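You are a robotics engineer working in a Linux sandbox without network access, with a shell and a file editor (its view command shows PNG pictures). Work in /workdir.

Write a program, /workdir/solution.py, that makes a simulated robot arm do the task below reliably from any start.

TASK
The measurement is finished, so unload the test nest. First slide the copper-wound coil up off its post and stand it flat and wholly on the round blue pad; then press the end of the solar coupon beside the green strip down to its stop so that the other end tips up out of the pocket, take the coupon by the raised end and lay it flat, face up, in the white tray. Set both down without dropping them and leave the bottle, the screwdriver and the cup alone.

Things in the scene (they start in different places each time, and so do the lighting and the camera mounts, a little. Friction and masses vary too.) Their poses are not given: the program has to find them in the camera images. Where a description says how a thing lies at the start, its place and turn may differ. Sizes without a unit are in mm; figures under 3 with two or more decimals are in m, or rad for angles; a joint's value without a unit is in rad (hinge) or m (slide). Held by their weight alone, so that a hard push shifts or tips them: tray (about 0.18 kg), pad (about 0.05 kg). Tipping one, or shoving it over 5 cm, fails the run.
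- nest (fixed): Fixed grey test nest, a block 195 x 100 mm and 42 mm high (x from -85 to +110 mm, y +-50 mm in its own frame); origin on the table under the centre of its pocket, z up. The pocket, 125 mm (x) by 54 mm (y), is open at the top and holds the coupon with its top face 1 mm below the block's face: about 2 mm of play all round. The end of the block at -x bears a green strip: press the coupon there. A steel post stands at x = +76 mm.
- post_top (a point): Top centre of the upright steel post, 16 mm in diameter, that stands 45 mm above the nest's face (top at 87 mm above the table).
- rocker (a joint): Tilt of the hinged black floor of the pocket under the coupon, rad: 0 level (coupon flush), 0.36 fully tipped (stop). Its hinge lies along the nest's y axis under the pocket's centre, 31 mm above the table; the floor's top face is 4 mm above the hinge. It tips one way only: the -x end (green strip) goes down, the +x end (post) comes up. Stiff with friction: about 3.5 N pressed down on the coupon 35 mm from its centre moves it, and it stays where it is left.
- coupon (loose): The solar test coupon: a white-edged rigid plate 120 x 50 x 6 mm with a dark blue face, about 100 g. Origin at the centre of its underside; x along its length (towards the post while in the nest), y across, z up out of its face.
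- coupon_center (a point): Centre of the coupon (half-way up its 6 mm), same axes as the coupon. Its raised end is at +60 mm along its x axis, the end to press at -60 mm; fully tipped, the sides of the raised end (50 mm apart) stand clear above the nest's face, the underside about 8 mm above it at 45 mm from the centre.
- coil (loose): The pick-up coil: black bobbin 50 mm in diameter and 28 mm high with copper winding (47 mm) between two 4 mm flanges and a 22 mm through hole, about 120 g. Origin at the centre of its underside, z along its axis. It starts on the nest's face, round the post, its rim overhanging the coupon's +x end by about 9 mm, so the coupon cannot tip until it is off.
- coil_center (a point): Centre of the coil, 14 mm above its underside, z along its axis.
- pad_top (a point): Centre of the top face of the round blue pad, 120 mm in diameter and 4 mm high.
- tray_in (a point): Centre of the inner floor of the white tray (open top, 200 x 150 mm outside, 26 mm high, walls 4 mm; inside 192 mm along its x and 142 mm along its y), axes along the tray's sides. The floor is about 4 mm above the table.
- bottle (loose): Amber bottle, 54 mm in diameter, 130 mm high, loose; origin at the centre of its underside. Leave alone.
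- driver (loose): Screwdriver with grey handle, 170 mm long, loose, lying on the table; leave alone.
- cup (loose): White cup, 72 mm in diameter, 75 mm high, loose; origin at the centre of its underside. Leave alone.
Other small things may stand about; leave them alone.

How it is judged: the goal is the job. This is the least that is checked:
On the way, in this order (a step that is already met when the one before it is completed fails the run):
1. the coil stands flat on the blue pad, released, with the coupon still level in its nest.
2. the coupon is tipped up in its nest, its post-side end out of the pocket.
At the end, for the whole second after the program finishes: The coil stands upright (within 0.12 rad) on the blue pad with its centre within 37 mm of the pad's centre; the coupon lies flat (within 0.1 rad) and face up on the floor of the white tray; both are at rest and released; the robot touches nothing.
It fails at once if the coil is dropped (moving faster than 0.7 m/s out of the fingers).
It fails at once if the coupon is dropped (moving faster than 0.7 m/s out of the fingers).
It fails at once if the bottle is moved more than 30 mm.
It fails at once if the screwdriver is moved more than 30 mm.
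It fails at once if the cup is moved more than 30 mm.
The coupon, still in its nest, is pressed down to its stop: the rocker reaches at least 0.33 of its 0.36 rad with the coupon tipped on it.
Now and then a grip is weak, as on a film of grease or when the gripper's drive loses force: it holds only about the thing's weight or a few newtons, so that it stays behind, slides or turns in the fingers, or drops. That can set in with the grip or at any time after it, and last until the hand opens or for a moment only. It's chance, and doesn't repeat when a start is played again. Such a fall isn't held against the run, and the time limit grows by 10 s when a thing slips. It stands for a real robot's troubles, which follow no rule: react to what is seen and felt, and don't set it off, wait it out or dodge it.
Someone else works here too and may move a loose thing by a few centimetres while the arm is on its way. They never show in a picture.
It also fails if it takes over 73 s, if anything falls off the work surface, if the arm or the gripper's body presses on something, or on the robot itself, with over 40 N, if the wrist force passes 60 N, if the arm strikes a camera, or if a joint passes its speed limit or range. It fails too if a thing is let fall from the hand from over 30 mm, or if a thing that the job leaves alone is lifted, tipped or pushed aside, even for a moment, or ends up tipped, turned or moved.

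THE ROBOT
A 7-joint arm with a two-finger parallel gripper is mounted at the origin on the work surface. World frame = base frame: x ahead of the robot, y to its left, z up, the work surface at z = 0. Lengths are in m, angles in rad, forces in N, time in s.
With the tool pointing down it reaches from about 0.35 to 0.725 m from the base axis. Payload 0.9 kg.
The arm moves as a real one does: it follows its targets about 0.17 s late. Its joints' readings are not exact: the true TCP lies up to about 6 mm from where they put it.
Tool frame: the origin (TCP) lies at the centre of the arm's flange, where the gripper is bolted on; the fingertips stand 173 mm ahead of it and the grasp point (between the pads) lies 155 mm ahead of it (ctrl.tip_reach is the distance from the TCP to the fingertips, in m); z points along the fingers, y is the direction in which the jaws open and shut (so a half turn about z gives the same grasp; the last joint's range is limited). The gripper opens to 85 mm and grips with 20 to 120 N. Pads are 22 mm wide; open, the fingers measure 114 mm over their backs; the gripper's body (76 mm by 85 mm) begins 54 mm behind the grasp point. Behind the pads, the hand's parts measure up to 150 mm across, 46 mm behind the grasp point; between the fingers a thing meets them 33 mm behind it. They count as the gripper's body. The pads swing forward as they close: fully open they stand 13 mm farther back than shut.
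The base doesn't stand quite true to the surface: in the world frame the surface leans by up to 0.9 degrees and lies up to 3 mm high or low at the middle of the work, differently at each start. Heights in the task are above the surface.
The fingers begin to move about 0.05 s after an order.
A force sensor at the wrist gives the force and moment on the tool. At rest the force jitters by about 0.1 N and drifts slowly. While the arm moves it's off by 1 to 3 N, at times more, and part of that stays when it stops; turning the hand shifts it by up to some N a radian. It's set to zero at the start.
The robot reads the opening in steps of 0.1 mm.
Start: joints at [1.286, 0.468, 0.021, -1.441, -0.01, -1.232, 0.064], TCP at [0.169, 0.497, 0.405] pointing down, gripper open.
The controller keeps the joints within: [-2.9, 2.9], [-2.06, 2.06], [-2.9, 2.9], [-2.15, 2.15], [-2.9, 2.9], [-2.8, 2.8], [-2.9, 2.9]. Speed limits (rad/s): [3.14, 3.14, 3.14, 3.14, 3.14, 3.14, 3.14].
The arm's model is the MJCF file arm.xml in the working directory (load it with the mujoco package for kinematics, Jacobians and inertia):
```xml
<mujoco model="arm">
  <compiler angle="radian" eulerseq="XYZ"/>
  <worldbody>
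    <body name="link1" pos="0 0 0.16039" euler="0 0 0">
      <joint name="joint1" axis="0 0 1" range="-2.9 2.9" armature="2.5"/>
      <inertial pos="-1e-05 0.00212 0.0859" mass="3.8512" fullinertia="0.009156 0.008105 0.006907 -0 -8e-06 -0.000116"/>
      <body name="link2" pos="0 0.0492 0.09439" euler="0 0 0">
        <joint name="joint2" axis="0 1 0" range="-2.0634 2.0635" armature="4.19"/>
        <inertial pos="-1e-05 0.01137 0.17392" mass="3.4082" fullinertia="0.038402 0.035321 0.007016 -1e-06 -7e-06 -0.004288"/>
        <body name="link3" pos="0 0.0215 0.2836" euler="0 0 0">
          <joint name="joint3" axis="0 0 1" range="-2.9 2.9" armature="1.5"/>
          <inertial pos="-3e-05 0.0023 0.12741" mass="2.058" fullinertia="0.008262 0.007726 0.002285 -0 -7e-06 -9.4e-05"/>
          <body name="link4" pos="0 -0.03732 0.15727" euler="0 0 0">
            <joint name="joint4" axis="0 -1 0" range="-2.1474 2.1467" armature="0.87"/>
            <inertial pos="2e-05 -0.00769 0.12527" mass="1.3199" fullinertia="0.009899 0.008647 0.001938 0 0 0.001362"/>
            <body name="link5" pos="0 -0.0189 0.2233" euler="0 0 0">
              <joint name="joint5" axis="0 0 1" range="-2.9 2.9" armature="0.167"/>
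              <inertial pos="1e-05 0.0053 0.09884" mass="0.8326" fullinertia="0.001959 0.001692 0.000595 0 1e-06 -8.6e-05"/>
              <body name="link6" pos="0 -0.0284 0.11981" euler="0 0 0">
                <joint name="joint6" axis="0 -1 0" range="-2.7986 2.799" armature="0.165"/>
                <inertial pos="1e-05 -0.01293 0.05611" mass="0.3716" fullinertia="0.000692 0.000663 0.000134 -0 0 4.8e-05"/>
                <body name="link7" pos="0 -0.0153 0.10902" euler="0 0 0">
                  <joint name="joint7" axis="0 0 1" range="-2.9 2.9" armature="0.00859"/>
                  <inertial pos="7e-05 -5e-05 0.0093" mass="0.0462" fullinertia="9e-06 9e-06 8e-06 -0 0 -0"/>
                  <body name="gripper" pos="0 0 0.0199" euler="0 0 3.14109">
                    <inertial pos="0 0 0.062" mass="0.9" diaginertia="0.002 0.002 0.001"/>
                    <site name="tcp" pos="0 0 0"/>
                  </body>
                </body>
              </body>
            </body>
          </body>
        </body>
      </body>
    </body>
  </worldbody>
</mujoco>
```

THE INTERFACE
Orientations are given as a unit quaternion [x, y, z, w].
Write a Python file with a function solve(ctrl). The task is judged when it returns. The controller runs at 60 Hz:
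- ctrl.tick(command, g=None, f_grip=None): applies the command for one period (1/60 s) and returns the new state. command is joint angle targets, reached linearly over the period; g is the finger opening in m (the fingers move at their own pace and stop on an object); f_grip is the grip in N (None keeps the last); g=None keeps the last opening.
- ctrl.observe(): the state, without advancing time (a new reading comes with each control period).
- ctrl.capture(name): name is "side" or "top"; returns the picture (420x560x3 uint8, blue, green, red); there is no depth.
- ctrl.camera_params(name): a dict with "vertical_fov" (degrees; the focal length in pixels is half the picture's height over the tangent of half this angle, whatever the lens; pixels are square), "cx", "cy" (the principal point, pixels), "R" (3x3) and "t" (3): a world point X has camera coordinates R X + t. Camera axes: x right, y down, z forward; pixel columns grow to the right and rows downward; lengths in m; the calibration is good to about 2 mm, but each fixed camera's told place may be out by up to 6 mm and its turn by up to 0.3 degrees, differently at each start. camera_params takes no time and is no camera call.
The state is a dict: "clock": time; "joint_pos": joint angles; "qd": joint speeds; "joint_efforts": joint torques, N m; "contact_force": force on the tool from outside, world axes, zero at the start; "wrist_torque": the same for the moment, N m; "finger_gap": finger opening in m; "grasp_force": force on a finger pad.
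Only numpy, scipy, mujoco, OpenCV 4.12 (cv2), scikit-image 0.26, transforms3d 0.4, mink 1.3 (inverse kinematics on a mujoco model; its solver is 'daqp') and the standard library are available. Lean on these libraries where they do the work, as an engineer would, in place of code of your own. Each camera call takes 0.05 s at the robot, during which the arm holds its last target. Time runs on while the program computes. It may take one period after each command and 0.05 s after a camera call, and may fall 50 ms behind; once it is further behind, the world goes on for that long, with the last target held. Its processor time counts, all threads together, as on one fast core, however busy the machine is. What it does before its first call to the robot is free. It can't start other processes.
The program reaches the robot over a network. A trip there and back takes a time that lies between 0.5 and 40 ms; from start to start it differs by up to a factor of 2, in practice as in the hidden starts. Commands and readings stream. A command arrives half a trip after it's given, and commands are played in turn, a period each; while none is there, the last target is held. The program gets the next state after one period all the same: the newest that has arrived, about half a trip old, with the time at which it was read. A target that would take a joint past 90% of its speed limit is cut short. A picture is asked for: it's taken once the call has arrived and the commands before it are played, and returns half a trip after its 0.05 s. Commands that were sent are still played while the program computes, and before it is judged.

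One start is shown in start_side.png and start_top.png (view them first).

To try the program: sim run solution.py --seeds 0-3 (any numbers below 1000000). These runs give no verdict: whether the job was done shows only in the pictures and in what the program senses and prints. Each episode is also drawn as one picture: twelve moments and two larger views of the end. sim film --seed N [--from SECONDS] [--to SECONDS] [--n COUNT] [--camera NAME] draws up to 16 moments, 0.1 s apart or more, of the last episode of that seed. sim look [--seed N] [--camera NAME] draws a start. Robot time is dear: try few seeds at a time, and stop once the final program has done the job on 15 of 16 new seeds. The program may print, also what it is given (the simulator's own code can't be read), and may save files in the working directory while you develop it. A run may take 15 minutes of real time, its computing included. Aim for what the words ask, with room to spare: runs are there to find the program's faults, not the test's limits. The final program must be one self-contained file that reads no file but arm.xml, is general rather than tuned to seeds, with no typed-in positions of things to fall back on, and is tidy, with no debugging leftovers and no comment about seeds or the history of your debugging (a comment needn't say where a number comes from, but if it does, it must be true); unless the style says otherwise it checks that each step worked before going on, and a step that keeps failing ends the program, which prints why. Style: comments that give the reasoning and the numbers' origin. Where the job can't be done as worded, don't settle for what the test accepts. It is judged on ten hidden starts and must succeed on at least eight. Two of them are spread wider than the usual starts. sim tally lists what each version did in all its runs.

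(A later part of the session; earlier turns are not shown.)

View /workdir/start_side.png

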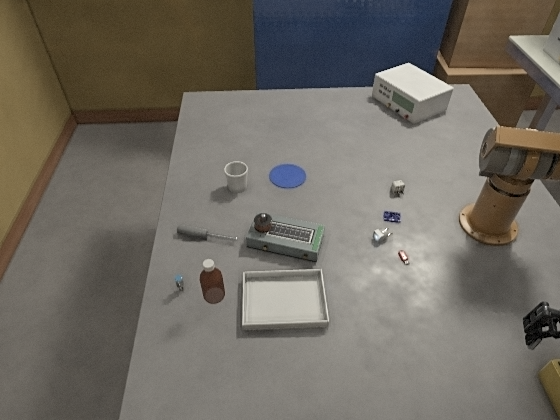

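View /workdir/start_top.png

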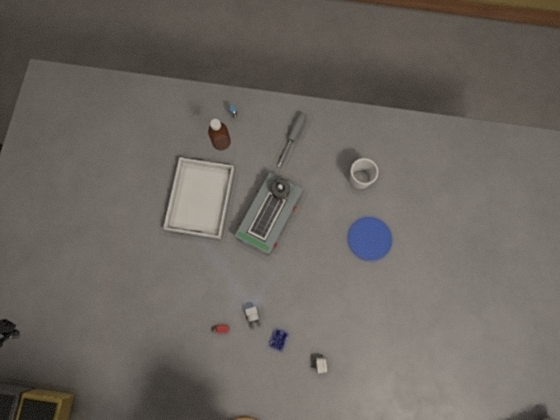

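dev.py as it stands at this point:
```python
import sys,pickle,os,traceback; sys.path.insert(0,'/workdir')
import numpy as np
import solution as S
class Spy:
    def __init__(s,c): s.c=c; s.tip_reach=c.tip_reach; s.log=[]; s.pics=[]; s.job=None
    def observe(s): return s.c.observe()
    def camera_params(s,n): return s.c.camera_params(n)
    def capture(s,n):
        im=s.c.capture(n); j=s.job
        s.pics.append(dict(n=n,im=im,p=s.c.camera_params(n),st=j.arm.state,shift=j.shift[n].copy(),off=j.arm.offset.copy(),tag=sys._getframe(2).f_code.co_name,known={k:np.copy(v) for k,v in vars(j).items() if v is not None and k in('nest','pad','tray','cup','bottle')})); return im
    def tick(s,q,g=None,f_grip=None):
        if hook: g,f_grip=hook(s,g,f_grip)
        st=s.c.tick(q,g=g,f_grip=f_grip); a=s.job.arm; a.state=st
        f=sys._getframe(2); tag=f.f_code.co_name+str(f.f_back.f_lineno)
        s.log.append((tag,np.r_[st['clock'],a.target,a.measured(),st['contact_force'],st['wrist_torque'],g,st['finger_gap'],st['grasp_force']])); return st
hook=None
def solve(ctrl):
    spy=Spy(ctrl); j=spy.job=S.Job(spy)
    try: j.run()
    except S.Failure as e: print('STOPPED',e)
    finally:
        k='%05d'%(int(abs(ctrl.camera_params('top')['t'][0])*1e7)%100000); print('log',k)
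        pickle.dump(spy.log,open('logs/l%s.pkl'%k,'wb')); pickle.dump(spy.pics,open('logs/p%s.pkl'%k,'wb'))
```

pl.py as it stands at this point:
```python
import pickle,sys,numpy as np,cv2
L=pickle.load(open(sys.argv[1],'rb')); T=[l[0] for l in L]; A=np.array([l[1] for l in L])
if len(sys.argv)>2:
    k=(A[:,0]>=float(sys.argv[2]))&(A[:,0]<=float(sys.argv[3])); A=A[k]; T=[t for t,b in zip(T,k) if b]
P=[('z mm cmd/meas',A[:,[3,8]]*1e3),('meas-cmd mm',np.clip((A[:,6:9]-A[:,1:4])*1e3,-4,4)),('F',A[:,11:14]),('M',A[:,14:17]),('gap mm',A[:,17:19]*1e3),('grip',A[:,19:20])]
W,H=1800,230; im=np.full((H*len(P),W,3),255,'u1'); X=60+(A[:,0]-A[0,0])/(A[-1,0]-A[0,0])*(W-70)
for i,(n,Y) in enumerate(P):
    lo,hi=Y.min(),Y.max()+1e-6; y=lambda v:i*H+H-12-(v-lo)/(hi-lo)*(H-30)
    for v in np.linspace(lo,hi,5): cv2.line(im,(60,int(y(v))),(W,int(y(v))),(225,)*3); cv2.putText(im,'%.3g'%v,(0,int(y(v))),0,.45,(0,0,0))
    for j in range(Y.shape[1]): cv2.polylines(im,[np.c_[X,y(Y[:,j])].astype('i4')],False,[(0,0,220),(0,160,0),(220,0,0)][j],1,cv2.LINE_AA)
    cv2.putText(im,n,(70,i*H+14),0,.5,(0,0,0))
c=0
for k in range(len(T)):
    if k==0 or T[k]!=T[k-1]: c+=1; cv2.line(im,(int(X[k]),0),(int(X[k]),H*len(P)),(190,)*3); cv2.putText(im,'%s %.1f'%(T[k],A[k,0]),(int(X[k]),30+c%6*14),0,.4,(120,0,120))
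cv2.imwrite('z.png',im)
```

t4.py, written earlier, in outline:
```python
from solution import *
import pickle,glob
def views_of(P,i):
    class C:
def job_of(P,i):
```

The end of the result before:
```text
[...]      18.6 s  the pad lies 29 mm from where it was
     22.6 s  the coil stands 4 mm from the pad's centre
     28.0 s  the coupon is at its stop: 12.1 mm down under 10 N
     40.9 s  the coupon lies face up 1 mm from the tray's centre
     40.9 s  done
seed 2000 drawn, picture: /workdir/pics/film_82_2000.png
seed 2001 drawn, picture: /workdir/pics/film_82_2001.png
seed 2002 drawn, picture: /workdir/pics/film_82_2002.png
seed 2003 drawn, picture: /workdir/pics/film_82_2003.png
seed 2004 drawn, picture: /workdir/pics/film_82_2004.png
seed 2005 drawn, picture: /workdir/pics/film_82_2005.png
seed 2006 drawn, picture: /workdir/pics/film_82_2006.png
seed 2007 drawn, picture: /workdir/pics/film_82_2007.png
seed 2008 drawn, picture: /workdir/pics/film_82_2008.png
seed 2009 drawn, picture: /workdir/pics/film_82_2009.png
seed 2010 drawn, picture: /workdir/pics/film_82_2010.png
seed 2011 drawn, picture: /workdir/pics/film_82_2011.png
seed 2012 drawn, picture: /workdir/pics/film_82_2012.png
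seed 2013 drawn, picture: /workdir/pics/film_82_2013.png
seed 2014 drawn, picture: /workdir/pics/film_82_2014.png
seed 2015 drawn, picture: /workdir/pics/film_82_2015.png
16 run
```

```bash
cd /workdir; cat > ends.py <<'E'
import cv2,sys,numpy as np,glob
ims=[]
for f in sorted(glob.glob(sys.argv[1])):
    im=cv2.imread(f)[675:]; c=np.hstack([im[70:370,90:510],im[110:410,740:1040]]); cv2.putText(c,f[-8:-4],(4,18),0,.6,(0,255,255),2); ims.append(c)
ims+=[ims[0]*0]*(-len(ims)%3)
cv2.imwrite('z2.png',np.vstack([np.hstack(ims[i:i+3]) for i in range(0,len(ims),3)]))
E
python ends.py 'pics/film_82_*.png'; sim run dev.py --seeds 2002,2013 | tee o.txt | grep -v drawn; k=$(grep 'log ' o.txt | tail -1 | awk '{print $2}'); python pl.py logs/l$k.pkl 27.5 41
```

View /workdir/z2.png

View /workdir/z.png

```text
seed 2002: ran (41.97 s, 0.36 s of it while the program computed)
  peaks (forces smoothed over 0.04 s; joint_speed as a share of its limit): {'wrist_N': 17.77, 'joint_speed': 0.57}
  printed:
     11.8 s  nest felt [-1.5 -1.8 -1.6] mm from where it was seen
     21.9 s  the coil stands 5 mm from the pad's centre
     27.4 s  the coupon is at its stop: 12.3 mm down under 11 N
     40.4 s  the coupon lies face up 4 mm from the tray's centre
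     40.4 s  done
    log 34519
seed 2013: ran (40.24 s, 0.35 s of it while the program computed)
  peaks (forces smoothed over 0.04 s; joint_speed as a share of its limit): {'wrist_N': 17.6, 'joint_speed': 0.57}; upsets: ['pad was moved 24 mm at 1.7 s']
  printed:
     11.5 s  nest felt [ 0.6  4.7 -1.5] mm from where it was seen
     16.5 s  the pad lies 25 mm from where it was
     20.8 s  the coil stands 2 mm from the pad's centre
     26.2 s  the coupon is at its stop: 12.3 mm down under 11 N
     32.6 s  the tray lies 11 mm from where it was
     38.6 s  the coupon lies face up 7 mm from the tray's centre
     38.6 s  done
    log 01317
2 run
```

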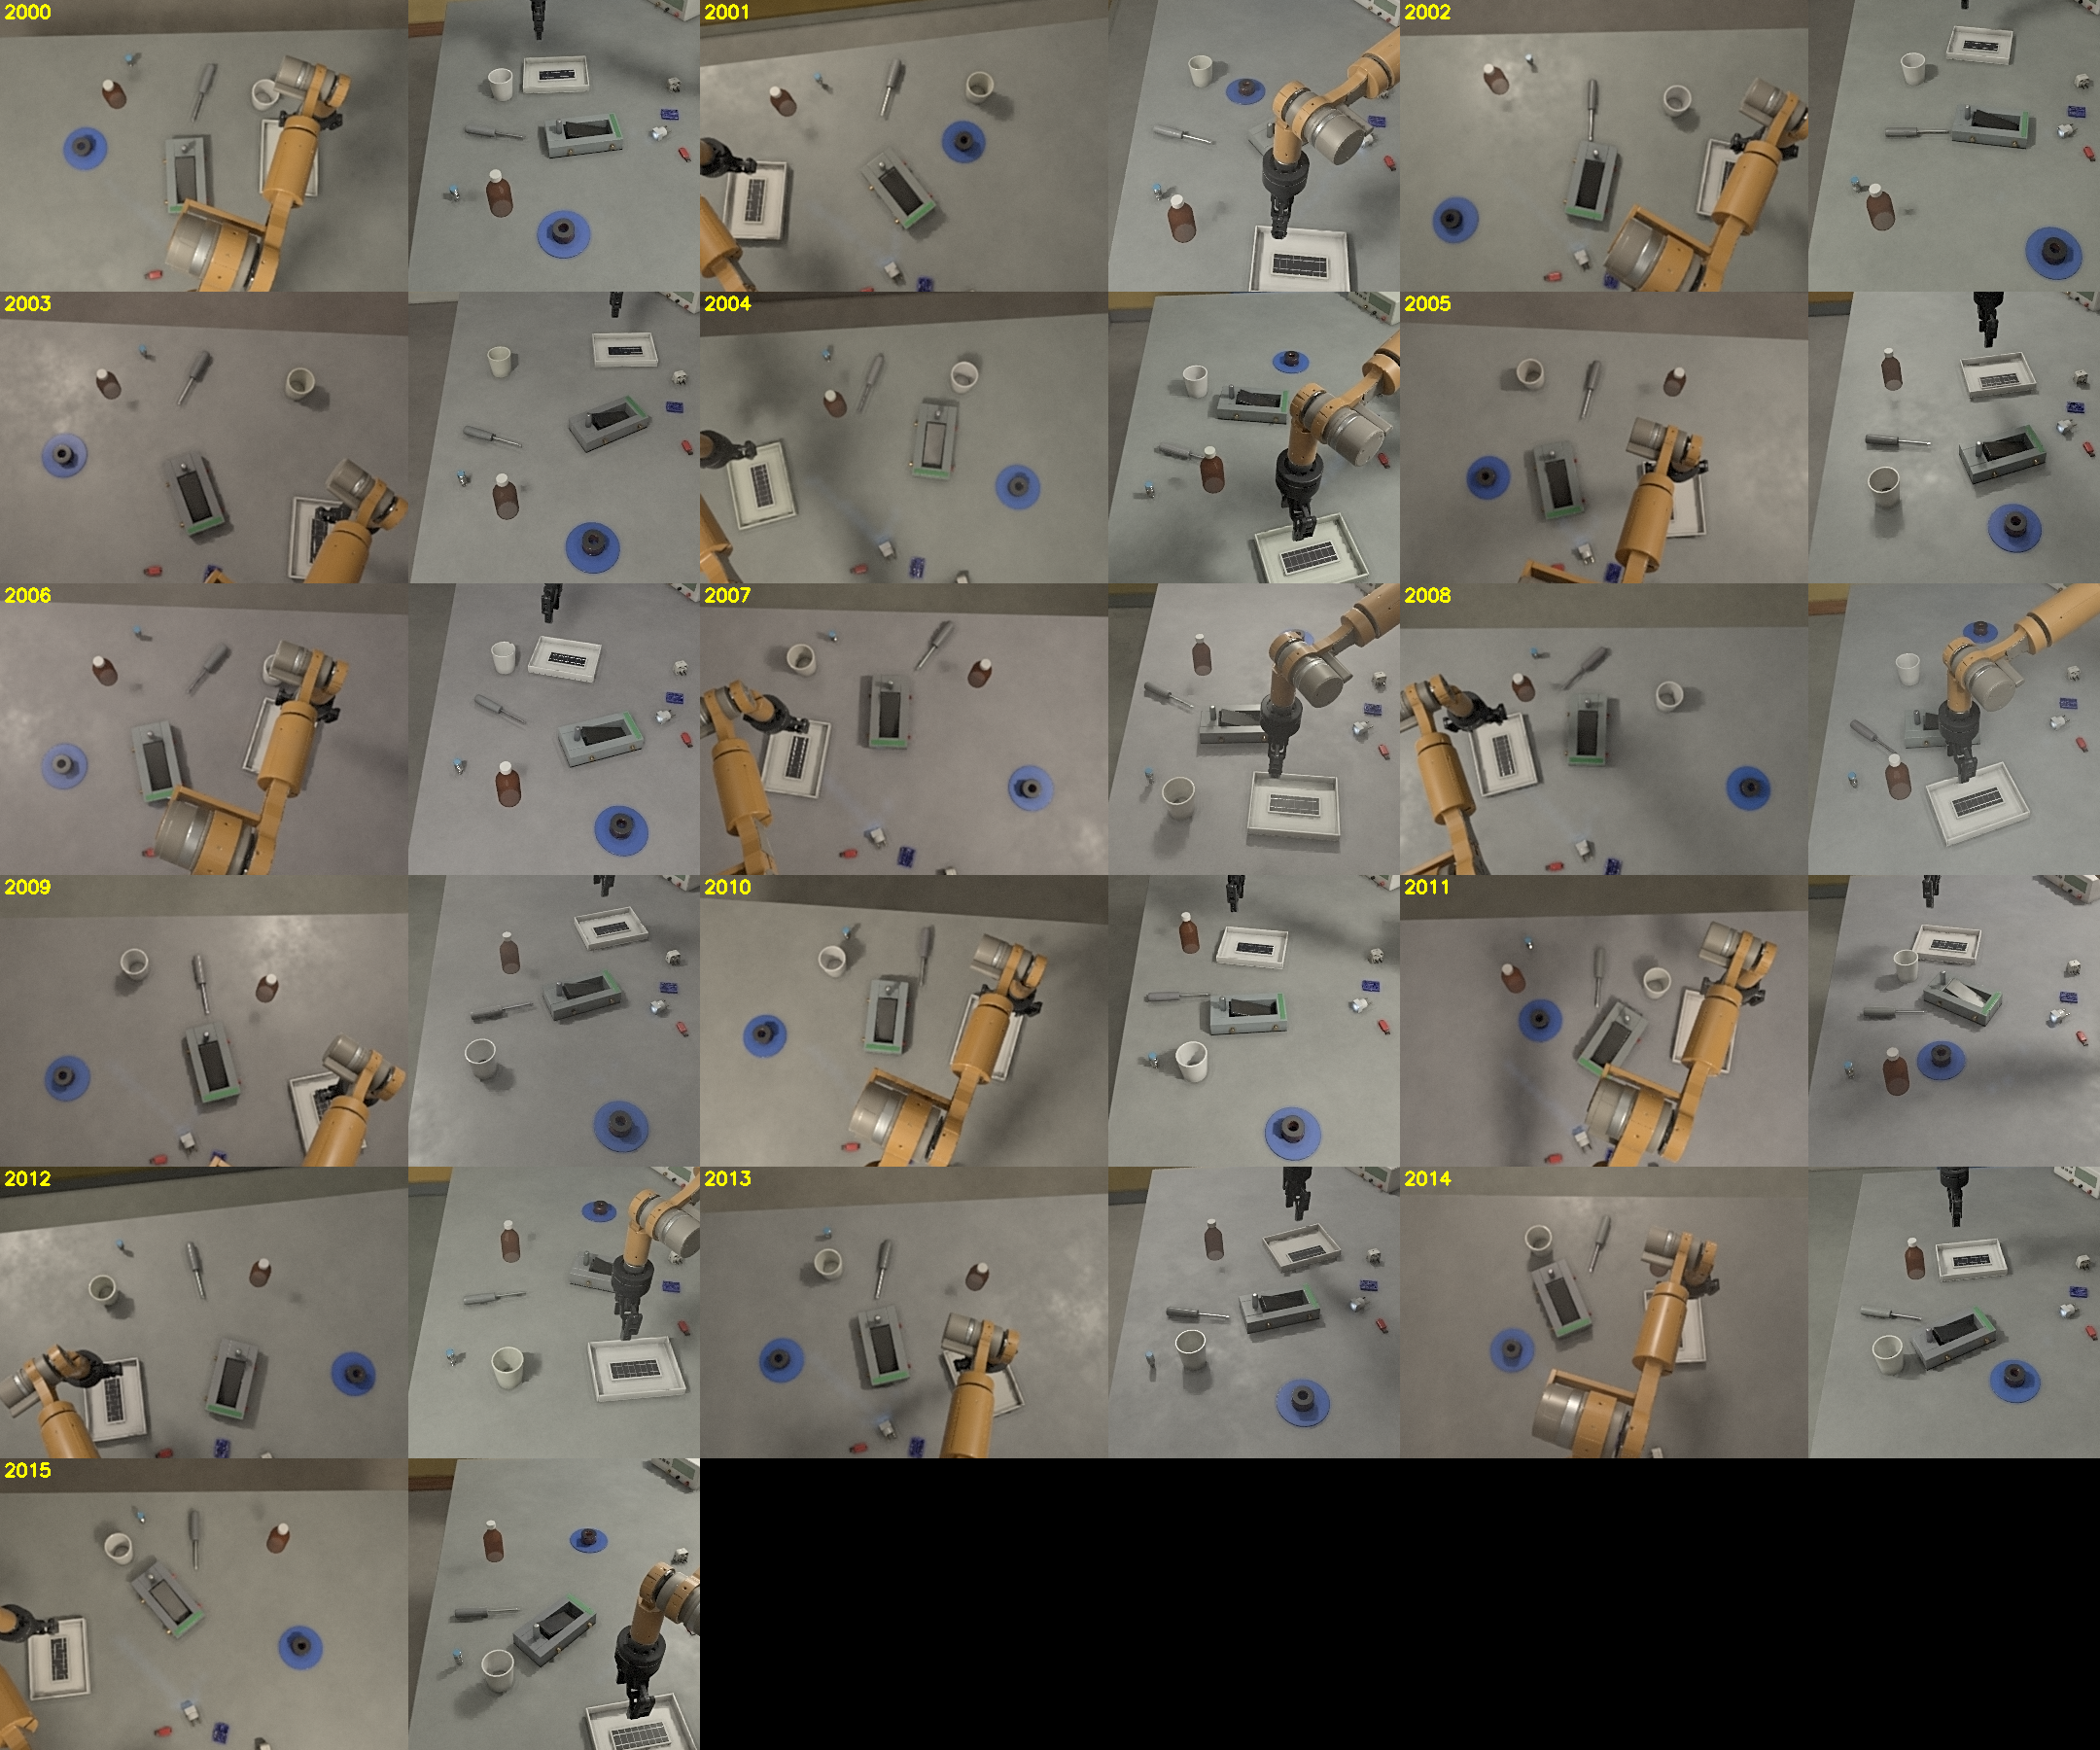

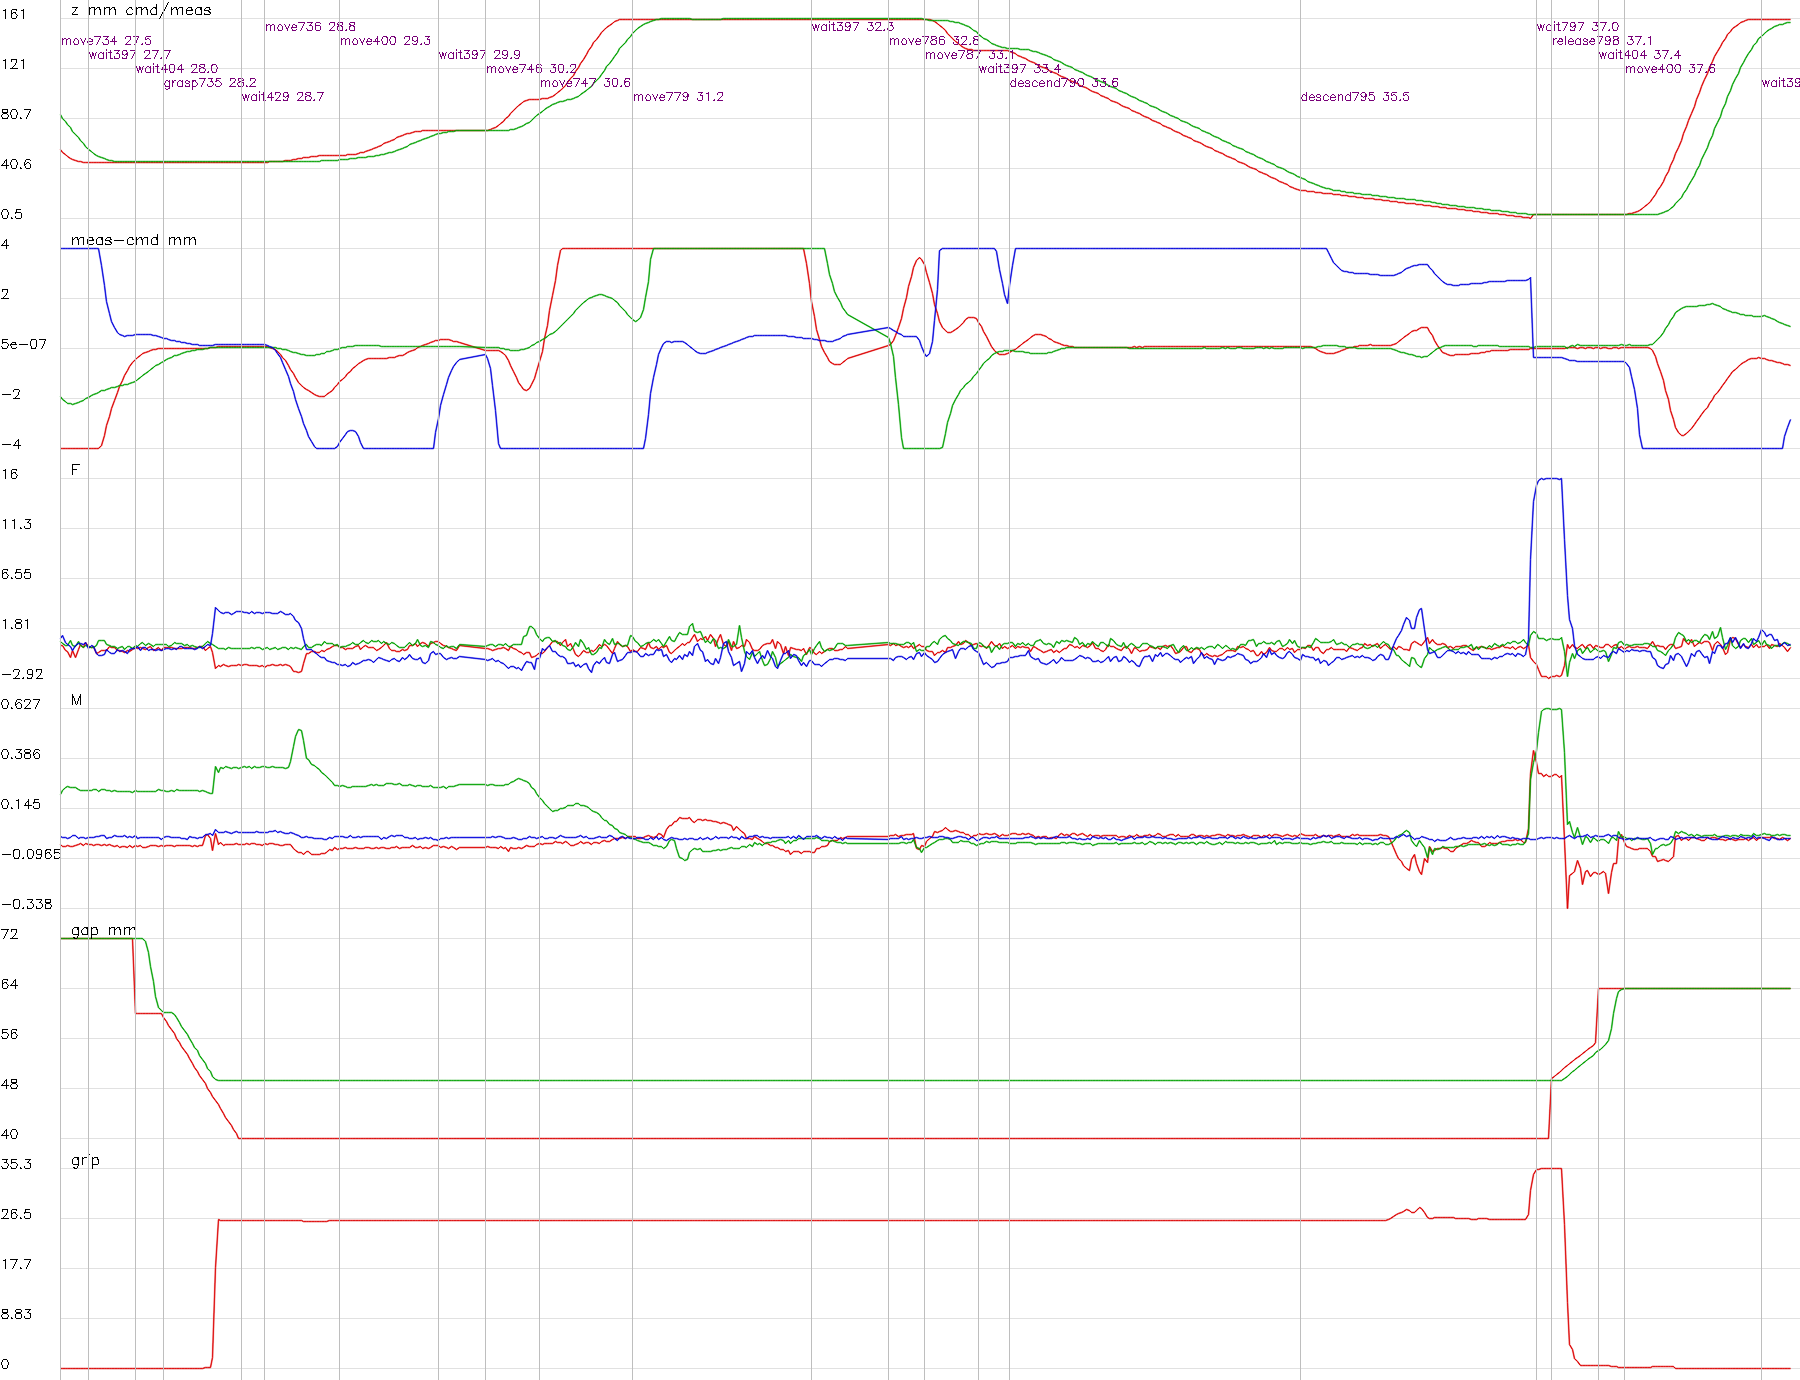

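```bash
cd /workdir; cat > t6.py <<'E'
from t4 import *
import sys
P=pickle.load(open('logs/p%s.pkl'%sys.argv[1],'rb')); out=[]
idx=[0]+[i for i in range(0,len(P),2) if P[i]['tag'] in('lay_coupon_in_tray','move_coupon')]
for i in idx:
    i2=max(i,2); j,vs=job_of(P,i2)
    if i==0: vs=[View(P[k]['im'],P[k]['p'],P[2+k]['shift'],[]) for k in (0,1)]; t,s=find_tray(vs)
    else: t,s=find_tray(vs,j.tray)
    print(P[i]['tag'],t.round(3),s); col=[]
    for k,v in enumerate(vs):
        c=v.project(t[:3]).astype(int); im=cv2.getRectSubPix((P[i+k]['im']*(.6+.4*v.seen[...,None])).astype('u1'),(140,140),c.astype(float).tolist()); im=cv2.resize(im,None,fx=5,fy=5,interpolation=cv2.INTER_CUBIC)
        for u in v.project(placed(t,rectangle(.098,.073,.026)[0]))[0]: cv2.circle(im,((u-c+70)*5).round().astype(int).tolist(),2,(0,0,255),-1)
        col.append(im)
    out.append(np.vstack(col))
cv2.imwrite('z.png',np.hstack(out))
E
python t6.py 01317
```

View /workdir/z.png

```text
survey [ 0.428 -0.216  0.     0.256  0.   ] 0.76161516
lay_coupon_in_tray [ 0.425 -0.206  0.     0.263  0.   ] 0.3128805
move_coupon [ 0.425 -0.204  0.     0.298  0.   ] 0.26200095
```

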